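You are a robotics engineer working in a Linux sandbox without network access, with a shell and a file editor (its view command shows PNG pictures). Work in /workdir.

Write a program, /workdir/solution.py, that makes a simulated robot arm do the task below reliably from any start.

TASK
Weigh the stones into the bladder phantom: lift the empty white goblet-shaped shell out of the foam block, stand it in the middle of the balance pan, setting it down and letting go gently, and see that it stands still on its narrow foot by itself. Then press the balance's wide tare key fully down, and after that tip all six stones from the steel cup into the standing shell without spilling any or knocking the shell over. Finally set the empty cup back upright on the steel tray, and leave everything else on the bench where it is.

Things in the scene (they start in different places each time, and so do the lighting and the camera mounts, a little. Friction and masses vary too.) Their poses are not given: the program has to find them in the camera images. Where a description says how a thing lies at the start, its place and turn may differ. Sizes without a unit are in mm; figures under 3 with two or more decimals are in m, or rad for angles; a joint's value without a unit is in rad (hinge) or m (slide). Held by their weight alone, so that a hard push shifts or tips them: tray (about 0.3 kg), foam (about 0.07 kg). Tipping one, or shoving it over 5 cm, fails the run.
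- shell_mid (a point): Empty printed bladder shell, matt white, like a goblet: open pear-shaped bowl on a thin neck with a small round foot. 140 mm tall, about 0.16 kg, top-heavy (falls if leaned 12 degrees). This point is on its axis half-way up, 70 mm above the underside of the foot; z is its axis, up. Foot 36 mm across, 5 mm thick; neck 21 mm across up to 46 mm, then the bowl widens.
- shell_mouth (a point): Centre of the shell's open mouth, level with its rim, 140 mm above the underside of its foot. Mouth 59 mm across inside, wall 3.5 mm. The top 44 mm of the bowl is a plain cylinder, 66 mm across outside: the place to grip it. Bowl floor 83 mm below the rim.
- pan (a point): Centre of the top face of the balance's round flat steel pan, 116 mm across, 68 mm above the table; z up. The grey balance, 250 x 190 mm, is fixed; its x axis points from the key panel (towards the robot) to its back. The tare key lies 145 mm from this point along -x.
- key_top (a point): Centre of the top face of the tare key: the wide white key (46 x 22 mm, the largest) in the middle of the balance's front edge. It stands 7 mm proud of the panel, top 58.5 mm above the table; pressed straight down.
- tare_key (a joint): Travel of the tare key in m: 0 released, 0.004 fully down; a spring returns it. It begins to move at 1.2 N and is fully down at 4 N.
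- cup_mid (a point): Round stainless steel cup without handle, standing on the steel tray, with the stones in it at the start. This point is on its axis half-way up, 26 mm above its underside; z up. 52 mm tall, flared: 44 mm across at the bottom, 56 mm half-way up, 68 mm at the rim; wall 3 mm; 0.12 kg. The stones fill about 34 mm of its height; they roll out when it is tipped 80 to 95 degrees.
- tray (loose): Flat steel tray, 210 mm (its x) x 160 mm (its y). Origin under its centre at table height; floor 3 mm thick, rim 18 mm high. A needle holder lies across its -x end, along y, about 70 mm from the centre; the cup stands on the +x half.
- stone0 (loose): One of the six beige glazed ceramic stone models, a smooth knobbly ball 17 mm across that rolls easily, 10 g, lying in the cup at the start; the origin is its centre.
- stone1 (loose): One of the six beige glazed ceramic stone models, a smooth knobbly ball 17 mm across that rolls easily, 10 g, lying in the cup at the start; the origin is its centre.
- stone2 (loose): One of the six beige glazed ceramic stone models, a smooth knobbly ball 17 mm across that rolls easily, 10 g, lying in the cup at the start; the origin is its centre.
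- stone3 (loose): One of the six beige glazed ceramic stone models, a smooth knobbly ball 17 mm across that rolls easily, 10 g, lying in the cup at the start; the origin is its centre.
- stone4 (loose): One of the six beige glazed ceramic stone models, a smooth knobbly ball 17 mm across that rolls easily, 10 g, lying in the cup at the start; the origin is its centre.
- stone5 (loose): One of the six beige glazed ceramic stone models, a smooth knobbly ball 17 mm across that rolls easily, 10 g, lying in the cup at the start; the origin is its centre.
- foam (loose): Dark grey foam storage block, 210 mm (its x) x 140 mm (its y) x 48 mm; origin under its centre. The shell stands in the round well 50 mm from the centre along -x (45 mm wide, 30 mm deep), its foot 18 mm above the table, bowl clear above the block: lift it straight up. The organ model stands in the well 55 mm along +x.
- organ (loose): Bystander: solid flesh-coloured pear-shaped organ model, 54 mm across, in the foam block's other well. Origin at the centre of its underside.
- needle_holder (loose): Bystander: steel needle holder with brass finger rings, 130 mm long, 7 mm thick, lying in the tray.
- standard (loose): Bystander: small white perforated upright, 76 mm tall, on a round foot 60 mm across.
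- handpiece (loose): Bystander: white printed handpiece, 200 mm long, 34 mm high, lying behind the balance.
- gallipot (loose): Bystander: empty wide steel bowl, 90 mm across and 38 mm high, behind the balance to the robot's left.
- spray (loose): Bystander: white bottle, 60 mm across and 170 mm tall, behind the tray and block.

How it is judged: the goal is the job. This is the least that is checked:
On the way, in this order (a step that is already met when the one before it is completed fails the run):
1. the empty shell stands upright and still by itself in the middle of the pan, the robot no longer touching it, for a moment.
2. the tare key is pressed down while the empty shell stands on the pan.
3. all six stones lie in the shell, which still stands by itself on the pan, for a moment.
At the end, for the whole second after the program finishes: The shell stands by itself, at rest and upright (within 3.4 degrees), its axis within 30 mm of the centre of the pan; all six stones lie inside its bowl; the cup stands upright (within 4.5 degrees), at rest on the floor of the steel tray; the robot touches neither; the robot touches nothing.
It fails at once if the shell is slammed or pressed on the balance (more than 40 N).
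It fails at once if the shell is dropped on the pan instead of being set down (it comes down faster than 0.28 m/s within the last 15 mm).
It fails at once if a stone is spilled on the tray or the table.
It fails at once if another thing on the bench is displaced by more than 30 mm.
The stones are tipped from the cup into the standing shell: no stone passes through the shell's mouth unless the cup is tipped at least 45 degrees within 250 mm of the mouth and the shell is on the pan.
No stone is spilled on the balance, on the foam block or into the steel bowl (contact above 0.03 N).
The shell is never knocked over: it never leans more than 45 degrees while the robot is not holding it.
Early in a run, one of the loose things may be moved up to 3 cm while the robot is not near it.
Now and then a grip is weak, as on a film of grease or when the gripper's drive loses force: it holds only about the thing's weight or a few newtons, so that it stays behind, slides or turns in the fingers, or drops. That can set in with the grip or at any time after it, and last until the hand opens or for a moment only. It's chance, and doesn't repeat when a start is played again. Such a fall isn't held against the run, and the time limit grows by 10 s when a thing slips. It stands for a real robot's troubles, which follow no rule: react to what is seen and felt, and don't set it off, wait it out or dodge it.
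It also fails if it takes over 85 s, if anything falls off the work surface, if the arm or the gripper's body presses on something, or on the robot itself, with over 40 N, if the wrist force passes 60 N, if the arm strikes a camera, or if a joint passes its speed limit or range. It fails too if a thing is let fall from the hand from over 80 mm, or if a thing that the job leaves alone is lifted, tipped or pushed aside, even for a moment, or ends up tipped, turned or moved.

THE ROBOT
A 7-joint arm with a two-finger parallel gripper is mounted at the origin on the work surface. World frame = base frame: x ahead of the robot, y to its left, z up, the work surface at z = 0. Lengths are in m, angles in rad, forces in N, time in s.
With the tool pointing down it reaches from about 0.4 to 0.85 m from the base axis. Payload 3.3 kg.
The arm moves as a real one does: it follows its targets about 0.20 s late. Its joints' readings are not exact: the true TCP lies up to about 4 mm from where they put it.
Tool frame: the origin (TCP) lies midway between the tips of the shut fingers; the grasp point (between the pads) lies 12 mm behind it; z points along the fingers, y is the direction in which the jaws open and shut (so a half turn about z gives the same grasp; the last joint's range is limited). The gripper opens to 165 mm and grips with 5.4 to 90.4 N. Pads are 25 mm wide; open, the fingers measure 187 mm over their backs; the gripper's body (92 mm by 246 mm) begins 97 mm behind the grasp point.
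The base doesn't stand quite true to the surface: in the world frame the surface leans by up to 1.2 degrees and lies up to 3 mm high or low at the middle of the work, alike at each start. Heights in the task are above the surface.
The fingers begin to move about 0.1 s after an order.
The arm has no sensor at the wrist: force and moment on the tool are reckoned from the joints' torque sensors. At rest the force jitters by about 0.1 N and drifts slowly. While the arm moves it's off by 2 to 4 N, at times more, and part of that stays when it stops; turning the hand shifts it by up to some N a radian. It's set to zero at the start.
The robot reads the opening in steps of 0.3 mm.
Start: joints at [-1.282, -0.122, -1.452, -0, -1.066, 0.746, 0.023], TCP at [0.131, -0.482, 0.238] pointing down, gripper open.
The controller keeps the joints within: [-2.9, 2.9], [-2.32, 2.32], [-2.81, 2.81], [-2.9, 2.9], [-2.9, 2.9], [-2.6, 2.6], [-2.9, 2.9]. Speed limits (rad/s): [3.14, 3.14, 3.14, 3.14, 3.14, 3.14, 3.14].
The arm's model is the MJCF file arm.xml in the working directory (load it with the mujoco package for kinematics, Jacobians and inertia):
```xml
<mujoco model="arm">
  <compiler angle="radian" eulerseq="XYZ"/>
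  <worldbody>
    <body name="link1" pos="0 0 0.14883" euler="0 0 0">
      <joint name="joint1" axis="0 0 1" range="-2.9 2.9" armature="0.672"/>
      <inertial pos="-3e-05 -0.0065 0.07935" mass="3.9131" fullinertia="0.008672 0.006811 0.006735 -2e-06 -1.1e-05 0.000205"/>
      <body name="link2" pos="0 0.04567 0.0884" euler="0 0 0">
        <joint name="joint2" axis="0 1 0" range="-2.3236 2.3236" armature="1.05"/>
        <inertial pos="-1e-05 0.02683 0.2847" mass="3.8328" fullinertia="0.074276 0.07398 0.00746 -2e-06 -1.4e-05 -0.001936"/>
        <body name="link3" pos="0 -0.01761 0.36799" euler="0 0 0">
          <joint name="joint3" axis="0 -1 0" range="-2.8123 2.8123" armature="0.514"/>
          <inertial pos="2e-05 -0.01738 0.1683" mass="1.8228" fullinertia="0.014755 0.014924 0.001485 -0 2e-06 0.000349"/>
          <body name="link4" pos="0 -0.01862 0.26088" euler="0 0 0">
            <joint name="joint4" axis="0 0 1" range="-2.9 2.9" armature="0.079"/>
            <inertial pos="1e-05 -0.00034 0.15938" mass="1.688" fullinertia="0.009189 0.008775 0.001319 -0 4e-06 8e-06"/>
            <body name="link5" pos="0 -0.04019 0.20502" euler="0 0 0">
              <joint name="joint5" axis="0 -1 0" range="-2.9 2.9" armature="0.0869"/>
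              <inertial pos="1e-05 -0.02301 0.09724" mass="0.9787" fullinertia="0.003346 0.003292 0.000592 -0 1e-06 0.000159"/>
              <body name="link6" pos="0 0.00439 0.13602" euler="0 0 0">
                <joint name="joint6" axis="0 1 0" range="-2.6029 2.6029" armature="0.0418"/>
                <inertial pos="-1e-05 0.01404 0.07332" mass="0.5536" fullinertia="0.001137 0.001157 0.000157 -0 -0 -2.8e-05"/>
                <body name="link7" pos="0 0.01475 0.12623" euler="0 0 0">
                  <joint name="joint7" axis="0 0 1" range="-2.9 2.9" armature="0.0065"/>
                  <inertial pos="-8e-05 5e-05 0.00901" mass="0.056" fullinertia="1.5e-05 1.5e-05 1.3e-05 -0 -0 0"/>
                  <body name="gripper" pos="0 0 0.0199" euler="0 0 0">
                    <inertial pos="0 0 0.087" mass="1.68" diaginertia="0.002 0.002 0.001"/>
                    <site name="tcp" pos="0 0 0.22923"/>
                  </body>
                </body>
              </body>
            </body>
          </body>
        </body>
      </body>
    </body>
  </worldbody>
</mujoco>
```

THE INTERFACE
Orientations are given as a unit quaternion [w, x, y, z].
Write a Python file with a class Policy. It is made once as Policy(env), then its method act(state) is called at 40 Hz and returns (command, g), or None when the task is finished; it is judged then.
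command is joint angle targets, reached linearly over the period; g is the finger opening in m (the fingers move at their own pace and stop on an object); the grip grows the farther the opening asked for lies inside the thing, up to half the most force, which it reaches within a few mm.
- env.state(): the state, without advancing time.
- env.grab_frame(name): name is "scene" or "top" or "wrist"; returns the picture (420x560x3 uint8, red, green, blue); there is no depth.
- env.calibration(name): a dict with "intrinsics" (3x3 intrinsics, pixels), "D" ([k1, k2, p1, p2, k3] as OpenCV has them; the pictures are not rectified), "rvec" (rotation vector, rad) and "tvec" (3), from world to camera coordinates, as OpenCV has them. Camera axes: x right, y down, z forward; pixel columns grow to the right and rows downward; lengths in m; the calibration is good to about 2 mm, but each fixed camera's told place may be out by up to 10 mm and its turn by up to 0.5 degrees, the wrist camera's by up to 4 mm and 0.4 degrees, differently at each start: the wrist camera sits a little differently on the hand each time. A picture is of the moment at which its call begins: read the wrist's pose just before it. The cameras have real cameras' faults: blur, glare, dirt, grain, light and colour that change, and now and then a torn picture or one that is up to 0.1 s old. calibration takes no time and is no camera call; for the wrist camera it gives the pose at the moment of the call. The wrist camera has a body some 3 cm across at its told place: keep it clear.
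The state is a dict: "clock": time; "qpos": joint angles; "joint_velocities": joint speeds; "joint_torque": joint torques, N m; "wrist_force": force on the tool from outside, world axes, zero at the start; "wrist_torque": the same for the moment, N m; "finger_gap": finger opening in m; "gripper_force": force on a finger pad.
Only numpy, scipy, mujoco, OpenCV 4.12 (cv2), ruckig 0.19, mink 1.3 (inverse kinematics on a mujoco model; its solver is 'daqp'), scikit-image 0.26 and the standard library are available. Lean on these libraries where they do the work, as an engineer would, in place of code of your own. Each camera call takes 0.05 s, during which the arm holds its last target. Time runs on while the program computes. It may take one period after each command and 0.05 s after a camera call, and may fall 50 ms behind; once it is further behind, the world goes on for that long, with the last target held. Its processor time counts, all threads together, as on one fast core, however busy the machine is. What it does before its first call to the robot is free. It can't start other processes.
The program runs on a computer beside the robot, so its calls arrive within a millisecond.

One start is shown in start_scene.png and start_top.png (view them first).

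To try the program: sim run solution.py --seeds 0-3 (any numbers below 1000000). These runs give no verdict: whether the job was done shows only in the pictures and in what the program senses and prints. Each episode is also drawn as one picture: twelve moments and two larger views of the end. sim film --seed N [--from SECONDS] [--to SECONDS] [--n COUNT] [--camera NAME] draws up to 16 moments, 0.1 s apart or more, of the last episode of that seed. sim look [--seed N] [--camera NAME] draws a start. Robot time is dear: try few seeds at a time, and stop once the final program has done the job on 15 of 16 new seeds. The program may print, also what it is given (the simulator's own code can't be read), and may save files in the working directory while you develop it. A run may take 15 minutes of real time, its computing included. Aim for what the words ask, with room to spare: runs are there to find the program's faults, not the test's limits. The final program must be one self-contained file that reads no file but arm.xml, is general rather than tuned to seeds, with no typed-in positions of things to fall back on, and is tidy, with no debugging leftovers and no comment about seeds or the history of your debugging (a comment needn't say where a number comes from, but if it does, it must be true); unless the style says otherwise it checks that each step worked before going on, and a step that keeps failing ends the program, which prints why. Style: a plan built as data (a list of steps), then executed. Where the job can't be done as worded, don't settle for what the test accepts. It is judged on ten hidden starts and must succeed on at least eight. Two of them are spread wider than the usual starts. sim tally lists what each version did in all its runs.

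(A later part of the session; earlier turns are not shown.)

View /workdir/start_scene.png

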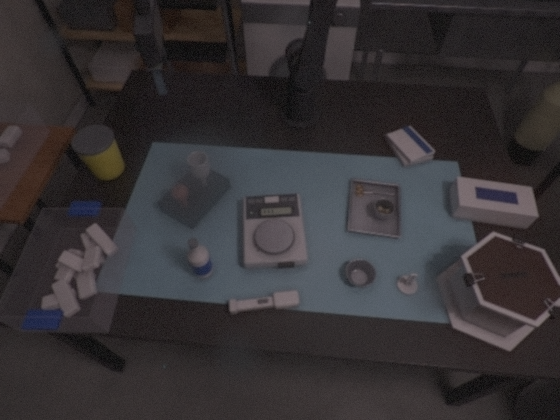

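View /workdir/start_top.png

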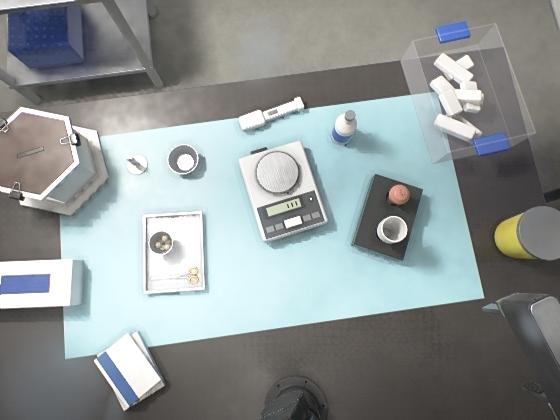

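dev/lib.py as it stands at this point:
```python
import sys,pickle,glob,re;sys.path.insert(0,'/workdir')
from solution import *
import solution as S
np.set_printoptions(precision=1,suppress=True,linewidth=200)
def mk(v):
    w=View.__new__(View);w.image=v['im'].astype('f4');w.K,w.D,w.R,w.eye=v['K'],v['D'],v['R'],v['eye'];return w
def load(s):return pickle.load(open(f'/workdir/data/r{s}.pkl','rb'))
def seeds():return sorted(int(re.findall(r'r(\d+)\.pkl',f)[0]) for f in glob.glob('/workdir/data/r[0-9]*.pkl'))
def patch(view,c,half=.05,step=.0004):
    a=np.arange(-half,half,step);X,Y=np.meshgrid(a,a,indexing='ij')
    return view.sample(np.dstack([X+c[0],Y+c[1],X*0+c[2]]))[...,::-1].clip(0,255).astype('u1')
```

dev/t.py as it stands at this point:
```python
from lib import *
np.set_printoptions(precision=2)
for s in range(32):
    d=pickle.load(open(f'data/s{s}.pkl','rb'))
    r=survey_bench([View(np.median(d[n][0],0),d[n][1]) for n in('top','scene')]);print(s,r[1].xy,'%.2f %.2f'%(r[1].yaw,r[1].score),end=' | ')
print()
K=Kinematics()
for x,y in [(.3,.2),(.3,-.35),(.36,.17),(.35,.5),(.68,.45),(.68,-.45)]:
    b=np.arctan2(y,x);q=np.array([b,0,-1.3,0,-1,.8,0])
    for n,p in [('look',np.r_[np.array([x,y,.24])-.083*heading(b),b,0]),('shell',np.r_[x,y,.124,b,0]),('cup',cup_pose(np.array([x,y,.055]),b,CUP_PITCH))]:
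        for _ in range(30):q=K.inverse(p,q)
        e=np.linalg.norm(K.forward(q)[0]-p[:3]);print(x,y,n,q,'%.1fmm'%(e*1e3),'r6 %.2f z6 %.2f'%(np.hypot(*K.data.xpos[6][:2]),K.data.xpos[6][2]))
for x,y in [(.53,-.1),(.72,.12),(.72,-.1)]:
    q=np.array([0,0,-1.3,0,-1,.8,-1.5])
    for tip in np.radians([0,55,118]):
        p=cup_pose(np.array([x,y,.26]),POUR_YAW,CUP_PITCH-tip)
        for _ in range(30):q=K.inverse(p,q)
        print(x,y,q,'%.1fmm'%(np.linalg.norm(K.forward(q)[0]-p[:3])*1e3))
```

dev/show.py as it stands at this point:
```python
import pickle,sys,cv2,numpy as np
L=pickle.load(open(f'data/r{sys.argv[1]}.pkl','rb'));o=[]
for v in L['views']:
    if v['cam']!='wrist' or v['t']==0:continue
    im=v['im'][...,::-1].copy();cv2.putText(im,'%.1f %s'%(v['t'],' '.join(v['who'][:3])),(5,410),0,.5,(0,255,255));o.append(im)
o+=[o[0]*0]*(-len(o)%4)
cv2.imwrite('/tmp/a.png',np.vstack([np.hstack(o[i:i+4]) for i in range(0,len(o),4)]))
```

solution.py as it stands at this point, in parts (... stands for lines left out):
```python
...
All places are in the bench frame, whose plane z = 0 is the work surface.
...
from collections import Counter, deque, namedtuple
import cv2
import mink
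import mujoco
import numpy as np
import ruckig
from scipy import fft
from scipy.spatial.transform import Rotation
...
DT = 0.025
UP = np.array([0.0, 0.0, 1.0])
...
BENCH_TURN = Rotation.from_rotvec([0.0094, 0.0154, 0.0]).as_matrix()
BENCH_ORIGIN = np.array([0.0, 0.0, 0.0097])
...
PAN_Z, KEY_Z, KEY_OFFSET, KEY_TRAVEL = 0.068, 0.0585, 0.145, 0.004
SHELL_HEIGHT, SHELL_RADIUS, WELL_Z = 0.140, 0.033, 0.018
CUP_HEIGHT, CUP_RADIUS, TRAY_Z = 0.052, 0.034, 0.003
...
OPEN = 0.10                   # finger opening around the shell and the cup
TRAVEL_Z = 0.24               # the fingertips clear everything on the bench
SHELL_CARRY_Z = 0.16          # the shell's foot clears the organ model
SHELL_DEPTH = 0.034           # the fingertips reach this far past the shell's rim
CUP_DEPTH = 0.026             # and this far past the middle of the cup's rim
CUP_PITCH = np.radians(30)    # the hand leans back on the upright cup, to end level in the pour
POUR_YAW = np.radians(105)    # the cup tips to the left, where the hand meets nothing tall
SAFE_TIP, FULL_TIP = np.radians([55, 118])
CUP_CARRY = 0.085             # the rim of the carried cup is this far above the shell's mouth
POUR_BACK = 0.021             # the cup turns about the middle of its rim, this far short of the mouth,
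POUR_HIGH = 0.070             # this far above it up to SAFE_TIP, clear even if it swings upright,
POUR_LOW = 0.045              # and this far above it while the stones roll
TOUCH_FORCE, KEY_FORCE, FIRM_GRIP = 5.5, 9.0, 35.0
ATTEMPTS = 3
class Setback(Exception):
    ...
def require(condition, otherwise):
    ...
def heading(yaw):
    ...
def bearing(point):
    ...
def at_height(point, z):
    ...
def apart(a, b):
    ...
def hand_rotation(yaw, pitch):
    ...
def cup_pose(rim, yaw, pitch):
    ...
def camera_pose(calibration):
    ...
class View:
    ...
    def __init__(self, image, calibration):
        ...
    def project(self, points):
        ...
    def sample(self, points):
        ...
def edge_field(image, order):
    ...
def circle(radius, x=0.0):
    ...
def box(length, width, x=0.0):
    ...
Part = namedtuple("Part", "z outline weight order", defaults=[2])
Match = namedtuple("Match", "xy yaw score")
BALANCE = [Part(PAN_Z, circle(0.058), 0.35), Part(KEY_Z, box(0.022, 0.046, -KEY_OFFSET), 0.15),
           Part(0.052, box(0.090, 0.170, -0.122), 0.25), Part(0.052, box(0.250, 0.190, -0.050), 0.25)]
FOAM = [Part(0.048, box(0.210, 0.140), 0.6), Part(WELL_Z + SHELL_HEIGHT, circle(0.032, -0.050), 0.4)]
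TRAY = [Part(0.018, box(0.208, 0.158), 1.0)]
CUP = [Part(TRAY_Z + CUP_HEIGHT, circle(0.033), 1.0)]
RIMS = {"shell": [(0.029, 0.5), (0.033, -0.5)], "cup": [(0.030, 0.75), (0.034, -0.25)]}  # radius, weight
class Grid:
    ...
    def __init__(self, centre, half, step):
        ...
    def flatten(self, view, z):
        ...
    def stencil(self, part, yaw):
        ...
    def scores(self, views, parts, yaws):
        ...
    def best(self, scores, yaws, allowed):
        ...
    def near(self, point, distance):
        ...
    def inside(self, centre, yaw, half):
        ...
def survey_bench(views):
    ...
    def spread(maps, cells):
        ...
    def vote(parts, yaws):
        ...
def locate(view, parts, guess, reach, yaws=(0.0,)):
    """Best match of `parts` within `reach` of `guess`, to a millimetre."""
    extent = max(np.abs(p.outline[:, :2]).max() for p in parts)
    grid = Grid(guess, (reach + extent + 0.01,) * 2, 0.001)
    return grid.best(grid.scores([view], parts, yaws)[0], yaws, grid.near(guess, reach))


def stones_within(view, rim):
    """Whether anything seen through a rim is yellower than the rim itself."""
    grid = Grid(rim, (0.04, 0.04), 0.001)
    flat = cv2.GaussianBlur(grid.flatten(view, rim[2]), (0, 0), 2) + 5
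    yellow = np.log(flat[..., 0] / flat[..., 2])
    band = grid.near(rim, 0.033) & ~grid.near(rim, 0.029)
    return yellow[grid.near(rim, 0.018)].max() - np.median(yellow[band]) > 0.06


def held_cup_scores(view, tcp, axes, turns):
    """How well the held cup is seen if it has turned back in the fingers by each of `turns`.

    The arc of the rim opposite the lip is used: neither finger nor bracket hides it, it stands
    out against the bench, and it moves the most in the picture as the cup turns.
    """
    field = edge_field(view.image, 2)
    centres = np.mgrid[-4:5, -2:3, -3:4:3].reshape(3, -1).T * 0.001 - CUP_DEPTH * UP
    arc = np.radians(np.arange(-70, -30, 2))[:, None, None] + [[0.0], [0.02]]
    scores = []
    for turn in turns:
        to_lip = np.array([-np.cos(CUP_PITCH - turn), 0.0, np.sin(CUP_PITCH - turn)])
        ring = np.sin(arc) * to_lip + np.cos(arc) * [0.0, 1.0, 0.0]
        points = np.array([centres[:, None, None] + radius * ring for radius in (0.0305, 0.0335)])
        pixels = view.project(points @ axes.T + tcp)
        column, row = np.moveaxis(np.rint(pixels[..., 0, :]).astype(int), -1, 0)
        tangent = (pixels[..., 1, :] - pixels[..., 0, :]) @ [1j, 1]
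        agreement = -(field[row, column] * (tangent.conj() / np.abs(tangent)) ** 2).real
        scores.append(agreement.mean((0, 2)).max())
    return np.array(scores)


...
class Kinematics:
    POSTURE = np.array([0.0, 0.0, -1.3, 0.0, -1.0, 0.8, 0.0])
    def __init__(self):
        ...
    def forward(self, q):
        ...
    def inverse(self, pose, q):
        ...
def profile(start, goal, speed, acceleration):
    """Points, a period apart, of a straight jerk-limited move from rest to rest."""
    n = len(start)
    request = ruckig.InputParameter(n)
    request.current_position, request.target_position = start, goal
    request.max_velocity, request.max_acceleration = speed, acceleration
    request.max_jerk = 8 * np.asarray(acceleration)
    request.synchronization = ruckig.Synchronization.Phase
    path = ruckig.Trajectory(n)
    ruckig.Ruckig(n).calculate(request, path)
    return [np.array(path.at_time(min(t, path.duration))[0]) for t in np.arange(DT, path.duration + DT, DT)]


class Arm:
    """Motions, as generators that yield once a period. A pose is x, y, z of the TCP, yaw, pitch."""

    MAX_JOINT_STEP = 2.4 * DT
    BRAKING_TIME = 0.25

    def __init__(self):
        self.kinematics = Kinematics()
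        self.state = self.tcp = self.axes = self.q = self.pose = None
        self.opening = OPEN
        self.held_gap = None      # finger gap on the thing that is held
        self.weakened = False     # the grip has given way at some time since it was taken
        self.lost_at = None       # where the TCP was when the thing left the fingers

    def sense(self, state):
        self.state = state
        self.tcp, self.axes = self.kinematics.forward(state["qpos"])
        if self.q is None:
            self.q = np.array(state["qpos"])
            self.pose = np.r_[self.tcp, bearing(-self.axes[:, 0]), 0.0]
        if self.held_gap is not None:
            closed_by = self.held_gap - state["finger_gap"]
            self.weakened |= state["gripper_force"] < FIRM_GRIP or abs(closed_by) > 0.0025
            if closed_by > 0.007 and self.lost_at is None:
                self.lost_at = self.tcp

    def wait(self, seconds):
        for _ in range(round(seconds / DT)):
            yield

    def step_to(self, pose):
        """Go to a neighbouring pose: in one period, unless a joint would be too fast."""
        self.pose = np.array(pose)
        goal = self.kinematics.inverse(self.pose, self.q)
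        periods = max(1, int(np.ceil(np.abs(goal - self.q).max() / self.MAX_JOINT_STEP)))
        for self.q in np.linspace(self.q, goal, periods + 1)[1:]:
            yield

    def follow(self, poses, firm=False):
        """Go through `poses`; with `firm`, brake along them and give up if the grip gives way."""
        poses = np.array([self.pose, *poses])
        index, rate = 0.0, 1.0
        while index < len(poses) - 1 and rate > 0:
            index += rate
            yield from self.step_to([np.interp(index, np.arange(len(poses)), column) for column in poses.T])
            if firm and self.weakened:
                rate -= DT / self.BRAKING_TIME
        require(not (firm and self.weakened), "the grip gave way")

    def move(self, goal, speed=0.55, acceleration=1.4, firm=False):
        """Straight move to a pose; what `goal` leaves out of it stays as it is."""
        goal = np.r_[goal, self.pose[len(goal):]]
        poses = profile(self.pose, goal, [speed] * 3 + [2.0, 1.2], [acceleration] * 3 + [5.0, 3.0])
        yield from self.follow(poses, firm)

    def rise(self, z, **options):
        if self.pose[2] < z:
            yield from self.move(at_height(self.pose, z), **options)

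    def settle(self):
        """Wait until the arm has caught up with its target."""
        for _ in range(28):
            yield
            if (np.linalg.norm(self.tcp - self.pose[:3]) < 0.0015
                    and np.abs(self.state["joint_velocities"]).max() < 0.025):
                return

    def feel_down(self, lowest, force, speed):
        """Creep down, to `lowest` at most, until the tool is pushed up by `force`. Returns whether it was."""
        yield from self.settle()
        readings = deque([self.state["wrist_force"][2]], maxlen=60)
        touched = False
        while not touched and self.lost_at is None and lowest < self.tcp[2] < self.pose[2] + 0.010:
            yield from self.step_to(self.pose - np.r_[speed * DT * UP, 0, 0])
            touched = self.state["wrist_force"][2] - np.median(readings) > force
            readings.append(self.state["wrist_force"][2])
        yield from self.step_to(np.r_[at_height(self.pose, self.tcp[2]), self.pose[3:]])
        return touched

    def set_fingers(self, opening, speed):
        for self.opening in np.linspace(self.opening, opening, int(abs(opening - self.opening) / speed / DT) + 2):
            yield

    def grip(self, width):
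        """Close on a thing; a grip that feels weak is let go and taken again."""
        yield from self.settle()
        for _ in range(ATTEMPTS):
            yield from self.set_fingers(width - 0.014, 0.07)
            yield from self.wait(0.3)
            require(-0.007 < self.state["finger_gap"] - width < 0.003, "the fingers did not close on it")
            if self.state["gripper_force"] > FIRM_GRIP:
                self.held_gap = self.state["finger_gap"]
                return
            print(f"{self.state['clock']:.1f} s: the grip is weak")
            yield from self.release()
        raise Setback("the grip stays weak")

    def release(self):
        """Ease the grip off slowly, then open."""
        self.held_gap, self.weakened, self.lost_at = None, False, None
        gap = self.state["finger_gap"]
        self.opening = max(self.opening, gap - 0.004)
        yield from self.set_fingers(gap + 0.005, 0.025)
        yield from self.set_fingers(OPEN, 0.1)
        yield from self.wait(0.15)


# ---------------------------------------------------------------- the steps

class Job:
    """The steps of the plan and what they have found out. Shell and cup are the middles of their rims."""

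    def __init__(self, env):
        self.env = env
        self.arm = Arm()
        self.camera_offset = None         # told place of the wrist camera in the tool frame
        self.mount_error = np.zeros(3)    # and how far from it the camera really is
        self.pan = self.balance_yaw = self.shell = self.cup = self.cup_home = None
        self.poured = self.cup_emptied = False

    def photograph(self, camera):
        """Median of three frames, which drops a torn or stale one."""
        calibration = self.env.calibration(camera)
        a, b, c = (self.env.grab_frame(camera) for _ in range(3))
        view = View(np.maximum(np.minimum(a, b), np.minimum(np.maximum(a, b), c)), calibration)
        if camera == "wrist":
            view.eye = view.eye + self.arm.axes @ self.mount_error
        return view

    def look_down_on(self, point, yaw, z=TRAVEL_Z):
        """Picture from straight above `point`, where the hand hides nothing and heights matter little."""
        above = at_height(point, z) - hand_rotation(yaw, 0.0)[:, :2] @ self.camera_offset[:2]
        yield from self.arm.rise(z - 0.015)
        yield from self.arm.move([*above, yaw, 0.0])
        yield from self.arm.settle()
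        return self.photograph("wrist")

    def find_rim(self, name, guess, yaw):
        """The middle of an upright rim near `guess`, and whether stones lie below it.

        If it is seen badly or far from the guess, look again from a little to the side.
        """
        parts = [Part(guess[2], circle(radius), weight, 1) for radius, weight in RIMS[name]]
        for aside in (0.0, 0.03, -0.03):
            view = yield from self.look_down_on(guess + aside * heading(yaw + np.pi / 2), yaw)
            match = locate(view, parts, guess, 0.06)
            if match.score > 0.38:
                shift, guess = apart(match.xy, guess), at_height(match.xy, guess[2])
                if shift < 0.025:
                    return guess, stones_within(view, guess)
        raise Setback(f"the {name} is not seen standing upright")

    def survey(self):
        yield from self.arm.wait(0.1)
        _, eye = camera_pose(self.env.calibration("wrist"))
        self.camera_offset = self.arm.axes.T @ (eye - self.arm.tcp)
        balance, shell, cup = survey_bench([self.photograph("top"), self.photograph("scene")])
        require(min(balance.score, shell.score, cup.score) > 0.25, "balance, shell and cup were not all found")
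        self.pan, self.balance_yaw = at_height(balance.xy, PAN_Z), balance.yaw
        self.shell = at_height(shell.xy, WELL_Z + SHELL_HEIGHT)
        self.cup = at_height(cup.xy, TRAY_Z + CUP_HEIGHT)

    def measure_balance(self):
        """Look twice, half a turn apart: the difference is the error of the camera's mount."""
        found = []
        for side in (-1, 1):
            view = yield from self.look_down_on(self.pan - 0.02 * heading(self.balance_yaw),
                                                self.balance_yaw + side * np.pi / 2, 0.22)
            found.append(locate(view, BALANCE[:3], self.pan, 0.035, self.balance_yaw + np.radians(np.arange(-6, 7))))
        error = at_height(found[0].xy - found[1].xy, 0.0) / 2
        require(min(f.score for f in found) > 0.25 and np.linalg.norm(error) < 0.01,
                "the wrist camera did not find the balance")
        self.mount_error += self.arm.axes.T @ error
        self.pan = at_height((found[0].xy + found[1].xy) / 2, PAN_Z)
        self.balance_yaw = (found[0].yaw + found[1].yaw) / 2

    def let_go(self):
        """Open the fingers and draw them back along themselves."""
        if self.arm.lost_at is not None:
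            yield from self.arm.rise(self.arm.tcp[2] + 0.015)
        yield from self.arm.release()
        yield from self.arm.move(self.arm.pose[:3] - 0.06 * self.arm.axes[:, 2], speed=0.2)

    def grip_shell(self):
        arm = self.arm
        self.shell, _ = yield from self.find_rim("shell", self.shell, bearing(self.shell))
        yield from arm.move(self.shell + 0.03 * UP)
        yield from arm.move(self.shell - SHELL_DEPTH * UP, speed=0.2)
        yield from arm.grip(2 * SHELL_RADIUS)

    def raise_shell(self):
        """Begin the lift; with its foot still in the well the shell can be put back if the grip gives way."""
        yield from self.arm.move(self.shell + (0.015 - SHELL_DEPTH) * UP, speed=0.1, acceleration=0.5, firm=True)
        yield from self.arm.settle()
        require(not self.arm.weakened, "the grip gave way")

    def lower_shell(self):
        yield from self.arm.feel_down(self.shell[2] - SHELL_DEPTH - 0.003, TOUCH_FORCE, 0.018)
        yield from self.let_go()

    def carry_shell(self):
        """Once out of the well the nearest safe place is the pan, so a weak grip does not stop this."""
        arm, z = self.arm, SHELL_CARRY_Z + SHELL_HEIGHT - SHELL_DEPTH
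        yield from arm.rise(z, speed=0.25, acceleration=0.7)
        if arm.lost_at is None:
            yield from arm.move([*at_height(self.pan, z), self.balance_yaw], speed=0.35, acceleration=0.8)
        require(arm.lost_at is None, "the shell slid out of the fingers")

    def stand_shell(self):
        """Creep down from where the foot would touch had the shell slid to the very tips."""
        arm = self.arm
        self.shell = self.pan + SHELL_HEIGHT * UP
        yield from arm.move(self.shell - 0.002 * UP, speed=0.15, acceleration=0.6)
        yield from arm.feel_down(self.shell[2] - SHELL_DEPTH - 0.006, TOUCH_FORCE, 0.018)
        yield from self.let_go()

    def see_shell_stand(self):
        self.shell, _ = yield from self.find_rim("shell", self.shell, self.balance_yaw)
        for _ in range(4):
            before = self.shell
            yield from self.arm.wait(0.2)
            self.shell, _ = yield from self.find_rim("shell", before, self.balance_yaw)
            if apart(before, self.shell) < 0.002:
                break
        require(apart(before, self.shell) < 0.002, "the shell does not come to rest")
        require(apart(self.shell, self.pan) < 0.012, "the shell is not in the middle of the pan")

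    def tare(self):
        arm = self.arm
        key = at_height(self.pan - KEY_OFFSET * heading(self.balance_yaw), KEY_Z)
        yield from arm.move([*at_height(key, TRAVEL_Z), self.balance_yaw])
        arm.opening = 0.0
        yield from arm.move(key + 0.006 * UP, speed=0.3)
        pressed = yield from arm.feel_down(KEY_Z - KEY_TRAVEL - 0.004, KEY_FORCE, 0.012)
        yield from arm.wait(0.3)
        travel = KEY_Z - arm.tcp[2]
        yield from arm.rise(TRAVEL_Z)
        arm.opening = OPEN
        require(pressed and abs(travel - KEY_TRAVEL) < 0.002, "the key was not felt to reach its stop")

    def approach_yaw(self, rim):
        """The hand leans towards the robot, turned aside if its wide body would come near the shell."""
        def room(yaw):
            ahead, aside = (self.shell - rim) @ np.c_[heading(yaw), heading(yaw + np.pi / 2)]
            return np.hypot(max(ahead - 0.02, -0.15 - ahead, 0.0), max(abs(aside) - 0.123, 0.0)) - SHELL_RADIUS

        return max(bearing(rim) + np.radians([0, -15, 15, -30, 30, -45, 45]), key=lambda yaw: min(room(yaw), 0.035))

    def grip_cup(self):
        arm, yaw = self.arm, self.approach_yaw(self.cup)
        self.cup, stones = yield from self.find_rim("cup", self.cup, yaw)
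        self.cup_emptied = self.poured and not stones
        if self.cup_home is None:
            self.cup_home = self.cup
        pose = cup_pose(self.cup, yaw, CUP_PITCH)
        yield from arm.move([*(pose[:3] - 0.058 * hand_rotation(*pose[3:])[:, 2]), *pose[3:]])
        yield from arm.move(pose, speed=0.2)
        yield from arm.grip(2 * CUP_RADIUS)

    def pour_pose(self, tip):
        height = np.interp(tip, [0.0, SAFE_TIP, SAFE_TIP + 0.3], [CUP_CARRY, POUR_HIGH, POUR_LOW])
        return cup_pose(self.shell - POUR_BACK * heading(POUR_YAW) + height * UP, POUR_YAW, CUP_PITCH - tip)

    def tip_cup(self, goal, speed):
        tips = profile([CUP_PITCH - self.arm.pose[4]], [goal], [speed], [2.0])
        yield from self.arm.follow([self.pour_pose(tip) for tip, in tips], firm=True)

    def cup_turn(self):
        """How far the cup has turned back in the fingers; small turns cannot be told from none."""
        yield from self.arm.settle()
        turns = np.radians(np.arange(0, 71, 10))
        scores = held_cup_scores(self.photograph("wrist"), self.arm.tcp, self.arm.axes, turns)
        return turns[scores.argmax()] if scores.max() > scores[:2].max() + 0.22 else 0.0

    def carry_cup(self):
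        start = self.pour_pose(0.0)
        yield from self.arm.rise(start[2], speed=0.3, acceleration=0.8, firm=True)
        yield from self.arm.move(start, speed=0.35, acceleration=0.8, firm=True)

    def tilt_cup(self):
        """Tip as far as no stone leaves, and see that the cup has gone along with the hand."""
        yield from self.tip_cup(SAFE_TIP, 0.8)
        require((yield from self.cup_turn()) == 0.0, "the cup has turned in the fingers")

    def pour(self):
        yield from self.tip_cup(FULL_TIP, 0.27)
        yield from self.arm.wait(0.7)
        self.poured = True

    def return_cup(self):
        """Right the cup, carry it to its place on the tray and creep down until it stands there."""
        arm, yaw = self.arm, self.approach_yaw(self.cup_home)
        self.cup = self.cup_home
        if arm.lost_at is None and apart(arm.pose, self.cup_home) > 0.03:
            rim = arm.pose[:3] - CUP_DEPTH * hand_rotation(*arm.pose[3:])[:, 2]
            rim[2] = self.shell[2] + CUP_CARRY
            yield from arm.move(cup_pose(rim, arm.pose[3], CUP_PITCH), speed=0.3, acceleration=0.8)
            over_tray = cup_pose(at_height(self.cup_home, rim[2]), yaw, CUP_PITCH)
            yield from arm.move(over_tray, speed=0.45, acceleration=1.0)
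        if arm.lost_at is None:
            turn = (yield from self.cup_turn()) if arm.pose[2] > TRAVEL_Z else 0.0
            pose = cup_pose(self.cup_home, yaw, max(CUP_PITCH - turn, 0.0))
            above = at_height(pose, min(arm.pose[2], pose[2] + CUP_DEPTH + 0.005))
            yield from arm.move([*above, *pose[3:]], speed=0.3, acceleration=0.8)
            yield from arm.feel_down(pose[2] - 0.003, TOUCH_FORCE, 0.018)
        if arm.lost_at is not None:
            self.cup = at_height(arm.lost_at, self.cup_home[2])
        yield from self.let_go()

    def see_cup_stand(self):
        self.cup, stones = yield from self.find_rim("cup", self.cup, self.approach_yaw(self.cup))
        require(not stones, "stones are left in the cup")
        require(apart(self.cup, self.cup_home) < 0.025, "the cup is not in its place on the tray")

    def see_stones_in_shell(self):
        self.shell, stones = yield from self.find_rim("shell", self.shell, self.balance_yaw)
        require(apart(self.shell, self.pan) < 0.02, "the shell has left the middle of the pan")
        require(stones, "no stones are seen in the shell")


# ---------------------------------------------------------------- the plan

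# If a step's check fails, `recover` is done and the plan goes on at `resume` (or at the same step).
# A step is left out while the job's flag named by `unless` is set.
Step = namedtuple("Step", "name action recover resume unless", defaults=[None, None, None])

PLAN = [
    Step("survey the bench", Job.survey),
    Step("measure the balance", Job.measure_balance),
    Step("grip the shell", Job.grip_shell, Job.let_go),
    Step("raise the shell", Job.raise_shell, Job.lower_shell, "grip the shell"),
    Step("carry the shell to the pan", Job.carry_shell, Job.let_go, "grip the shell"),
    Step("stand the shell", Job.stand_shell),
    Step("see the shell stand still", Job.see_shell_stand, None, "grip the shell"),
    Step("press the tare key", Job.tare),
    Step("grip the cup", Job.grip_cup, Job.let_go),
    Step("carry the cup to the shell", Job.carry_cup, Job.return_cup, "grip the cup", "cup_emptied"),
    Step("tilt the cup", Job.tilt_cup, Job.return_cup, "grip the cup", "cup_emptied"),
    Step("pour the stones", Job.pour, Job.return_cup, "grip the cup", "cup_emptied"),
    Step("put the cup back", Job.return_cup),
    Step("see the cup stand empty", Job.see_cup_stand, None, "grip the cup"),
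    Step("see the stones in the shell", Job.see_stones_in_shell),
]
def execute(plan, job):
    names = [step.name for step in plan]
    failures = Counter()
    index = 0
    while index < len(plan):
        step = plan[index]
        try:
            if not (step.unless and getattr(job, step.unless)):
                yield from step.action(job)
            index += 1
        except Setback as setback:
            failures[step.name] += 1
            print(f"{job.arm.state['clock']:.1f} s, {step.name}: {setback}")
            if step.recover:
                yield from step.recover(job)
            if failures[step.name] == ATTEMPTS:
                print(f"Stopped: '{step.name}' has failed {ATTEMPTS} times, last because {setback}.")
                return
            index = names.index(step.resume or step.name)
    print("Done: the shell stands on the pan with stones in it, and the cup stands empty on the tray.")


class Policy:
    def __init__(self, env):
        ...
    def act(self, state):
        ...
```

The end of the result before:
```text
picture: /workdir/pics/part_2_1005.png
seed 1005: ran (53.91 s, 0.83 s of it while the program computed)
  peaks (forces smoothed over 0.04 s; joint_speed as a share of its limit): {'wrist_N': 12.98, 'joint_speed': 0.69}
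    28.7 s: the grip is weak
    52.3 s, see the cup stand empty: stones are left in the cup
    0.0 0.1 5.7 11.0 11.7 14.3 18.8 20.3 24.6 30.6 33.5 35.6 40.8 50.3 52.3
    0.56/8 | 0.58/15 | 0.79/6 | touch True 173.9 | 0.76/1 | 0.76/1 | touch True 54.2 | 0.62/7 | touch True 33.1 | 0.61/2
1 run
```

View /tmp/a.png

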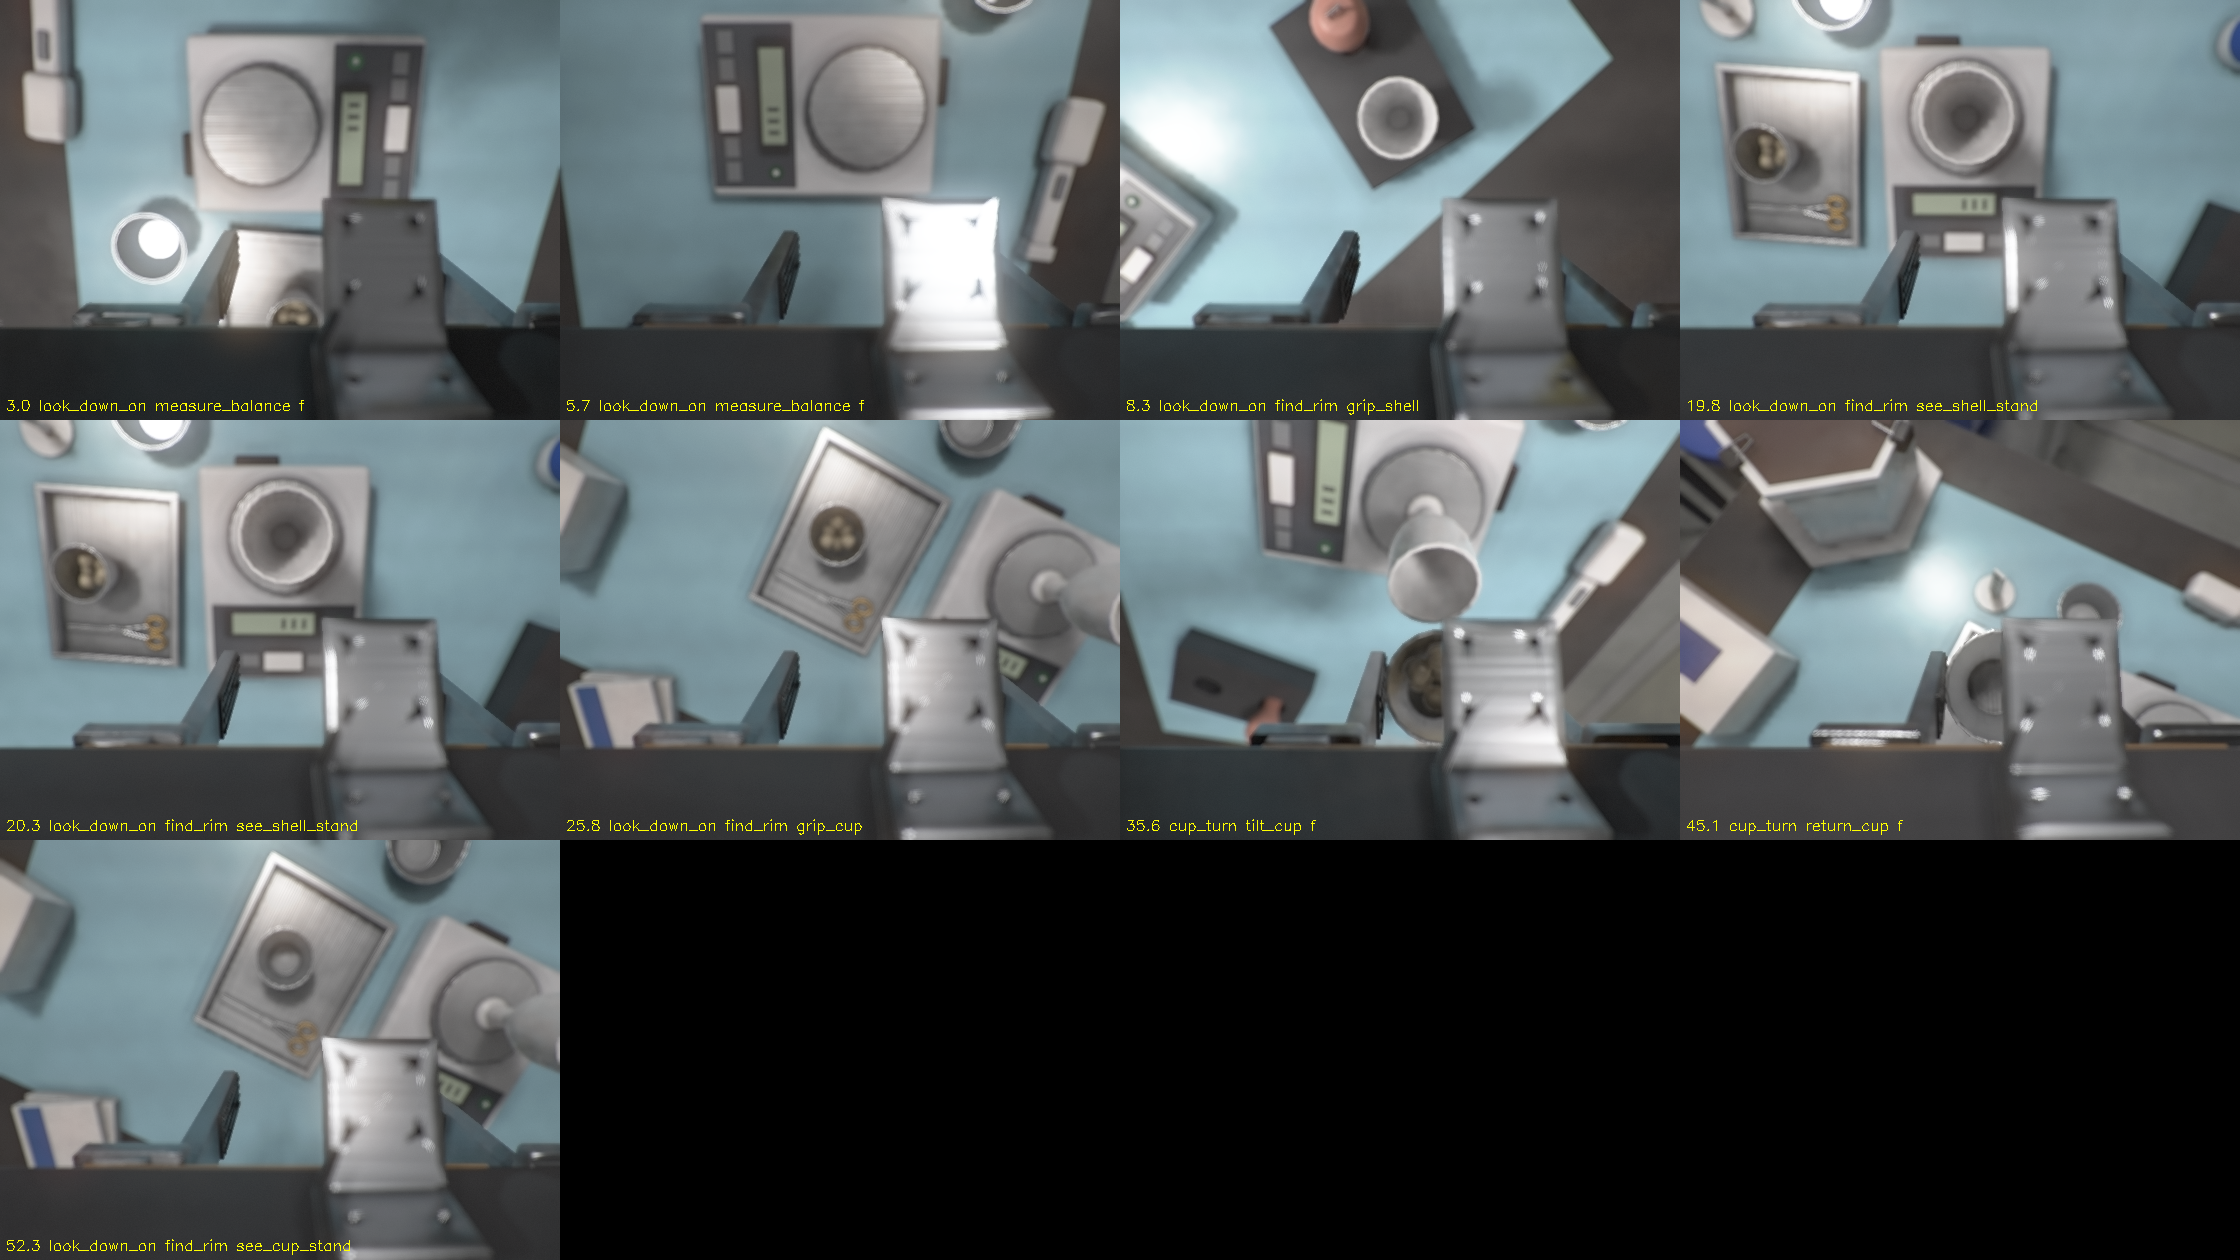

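```bash
cd /workdir; cat > dev/t.py <<'E'
from lib import *
np.set_printoptions(precision=3)
def feat(view,rim):
    grid = Grid(rim, (0.04, 0.04), 0.001)
    flat = cv2.GaussianBlur(grid.flatten(view, rim[2]), (0, 0), 2) + 5
    band = grid.near(rim, 0.033) & ~grid.near(rim, 0.029);L=np.log(flat);o=[]
    for y in (L[...,0]-L[...,2],L[...,1]-L[...,2],L[...,1]-.4*L[...,0]-.6*L[...,2]):
        o.append(y[grid.near(rim, 0.018)].max() - np.median(y[band]))
    return np.array(o)
for s in seeds():
    V=[v for v in load(s)['views'] if 'find_rim' in v['who']];out={}
    for v in V:
        n=v['who'][2]
        if n not in('grip_cup','see_cup_stand','see_stones_in_shell','see_shell_stand'):continue
        k='cup' if 'cup' in n else 'shell';g=v['job'].get(k)
        z=.055 if k=='cup' else .208;g=at_height(v['eye'],z)
        m=locate(mk(v),[Part(z,circle(r),w,1) for r,w in RIMS[k]],g,.04);out[n]=feat(mk(v),at_height(m.xy,z))
    print(s,*[f'{k[:9]} {x}' for k,x in out.items()])
E
python dev/t.py
```

```text
0
1
2
3
4
5
10
11 see_shell [0.015 0.011 0.006] grip_cup [0.22  0.147 0.062] see_cup_s [0.007 0.006 0.004] see_stone [0.222 0.15  0.061]
12 see_shell [ 0.01   0.001 -0.002] grip_cup [0.217 0.128 0.042] see_cup_s [0.011 0.006 0.006] see_stone [0.203 0.133 0.052]
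13 see_shell [ 0.015  0.    -0.004] grip_cup [0.21  0.117 0.035] see_cup_s [0.009 0.01  0.011] see_stone [0.221 0.136 0.048]
14 see_shell [0.013 0.012 0.008] grip_cup [0.218 0.16  0.074] see_cup_s [0.011 0.013 0.01 ] see_stone [0.185 0.129 0.057]
15 see_shell [0.045 0.02  0.006] grip_cup [0.198 0.138 0.061] see_cup_s [0.009 0.009 0.005] see_stone [0.262 0.163 0.064]
16 see_shell [0.008 0.002 0.   ] grip_cup [0.195 0.112 0.034] see_cup_s [0.014 0.008 0.009] see_stone [0.177 0.116 0.047]
17 see_shell [0.007 0.007 0.004] grip_cup [0.217 0.152 0.065] see_cup_s [0.016 0.012 0.008] see_stone [0.191 0.13  0.054]
18 see_shell [0.005 0.005 0.024] grip_cup [0.201 0.129 0.049] see_cup_s [0.004 0.001 0.001] see_stone [0.124 0.081 0.043]
19 see_shell [0.006 0.004 0.003] grip_cup [0.174 0.113 0.044] see_cup_s [0.005 0.005 0.005] see_stone [0.178 0.12  0.052]
20 see_shell [0.014 0.014 0.009] grip_cup [0.201 0.149 0.069] see_cup_s [0.012 0.012 0.007] see_stone [0.231 0.155 0.063]
1005 see_shell [0.037 0.011 0.001] grip_cup [0.212 0.139 0.056] see_cup_s [0.105 0.047 0.008]
```

```bash
cd /workdir; python - <<'E'
s=open('solution.py').read()
def rep(a,b):
    global s
    assert s.count(a)==1,a
    s=s.replace(a,b)
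a=s.index('def stones_within');b=s.index('def held_cup_scores')
s=s[:a]+'''def stones_within(view, rim):
    """Whether anything seen through a rim is beige: warmer than the rim, and yellower than warm light."""
    grid = Grid(rim, (0.04, 0.04), 0.001)
    colour = np.log(cv2.GaussianBlur(grid.flatten(view, rim[2]), (0, 0), 2) + 5)
    rim_colour = np.median(colour[grid.near(rim, 0.033) & ~grid.near(rim, 0.029)], 0)
    red, green, blue = (colour[grid.near(rim, 0.018)] - rim_colour).T
    return np.any((red - blue > 0.07) & (green - 0.4 * red - 0.6 * blue > 0.021))


'''+s[b:]
rep("np.median(colour[grid.near(rim, 0.033) & ~grid.near(rim, 0.029)], 0)","colour[grid.near(rim, 0.033) & ~grid.near(rim, 0.029)].mean(0)")
rep('''# A step is left out while the job's flag named by `unless` is set.
Step = namedtuple("Step", "name action recover resume unless", defaults=[None, None, None])''','''# A step is left out while the job's flag named by `unless` is set. Failing `attempts` times ends the job.
Step = namedtuple("Step", "name action recover resume unless attempts", defaults=[None, None, None, ATTEMPTS])''')
rep('Job.see_cup_stand, None, "grip the cup")','Job.see_cup_stand, None, "grip the cup", attempts=2)')
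rep("failures[step.name] == ATTEMPTS","failures[step.name] == step.attempts")
rep("has failed {ATTEMPTS} times","has failed {step.attempts} times")
open('solution.py','w').write(s)
E
cat > dev/t.py <<'E'
from lib import *
for s in seeds():
    V=[v for v in load(s)['views'] if 'find_rim' in v['who']];out=[]
    for v in V:
        z=.158 if v['t']<16 and v['eye'][0]**2>0 and abs(v['eye'][1])>.12 else .208 if abs(v['eye'][1])<.12 else .055;k='cup' if z<.1 else 'shell';g=at_height(v['eye'],z)
        m=locate(mk(v),[Part(z,circle(r),w,1) for r,w in RIMS[k]],g,.04);out.append(k[0]+str(int(stones_within(mk(v),at_height(m.xy,z)))))
    print(s,*out)
E
python dev/t.py
cat > dev/fin.py <<'E'
import cv2,glob,sys,numpy as np,os
o=[]
for s in sys.argv[1:]:
    im=cv2.imread(max(glob.glob(f'pics/film_*_{s}.png'),key=os.path.getmtime))
    r=np.hstack([cv2.resize(im[60:210,30:290],(520,300)),cv2.resize(im[510:660,930:1190],(520,300)),cv2.resize(im[675:975,:600],(600,300)),cv2.resize(im[745:865,245:365],(300,300),interpolation=cv2.INTER_CUBIC)]);cv2.putText(r,s,(5,25),0,.8,(0,0,255),2);o.append(r)
cv2.imwrite('/tmp/a.png',np.vstack(o))
E
python dev/fin.py 1000 1001 1002 1003 1004 1006 1007
```

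View /tmp/a.png

```text
0 s0 s0 c1 c0 s1
1 s0 s0 c1 c0 s1
2 s0 s0 c1 c0 s1
3 s0 s0 c1 c0 s1
4 s0 s0 c1 c0 s1
5 s0 s0 c1 c0 s1
10 s0 s0 c1 c0 s1
11 s0 s0 s0 c1 c0 s1
12 s0 s0 s0 c1 c0 s1
13 s0 s0 s0 c1 c0 s1
14 s0 s0 s0 c1 c1 c1 c0 s1
15 s0 s0 s0 c1 c0 s1
16 s0 s0 s0 c1 c0 s1
17 s0 s0 s0 c1 c0 s1
18 s0 s0 s0 c1 c0 s1
19 s0 s0 s0 s0 c1 c1 c0 s1
20 s0 s0 s0 s0 c1 c1 c0 s1
1005 s0 s0 s0 c1 c0
```

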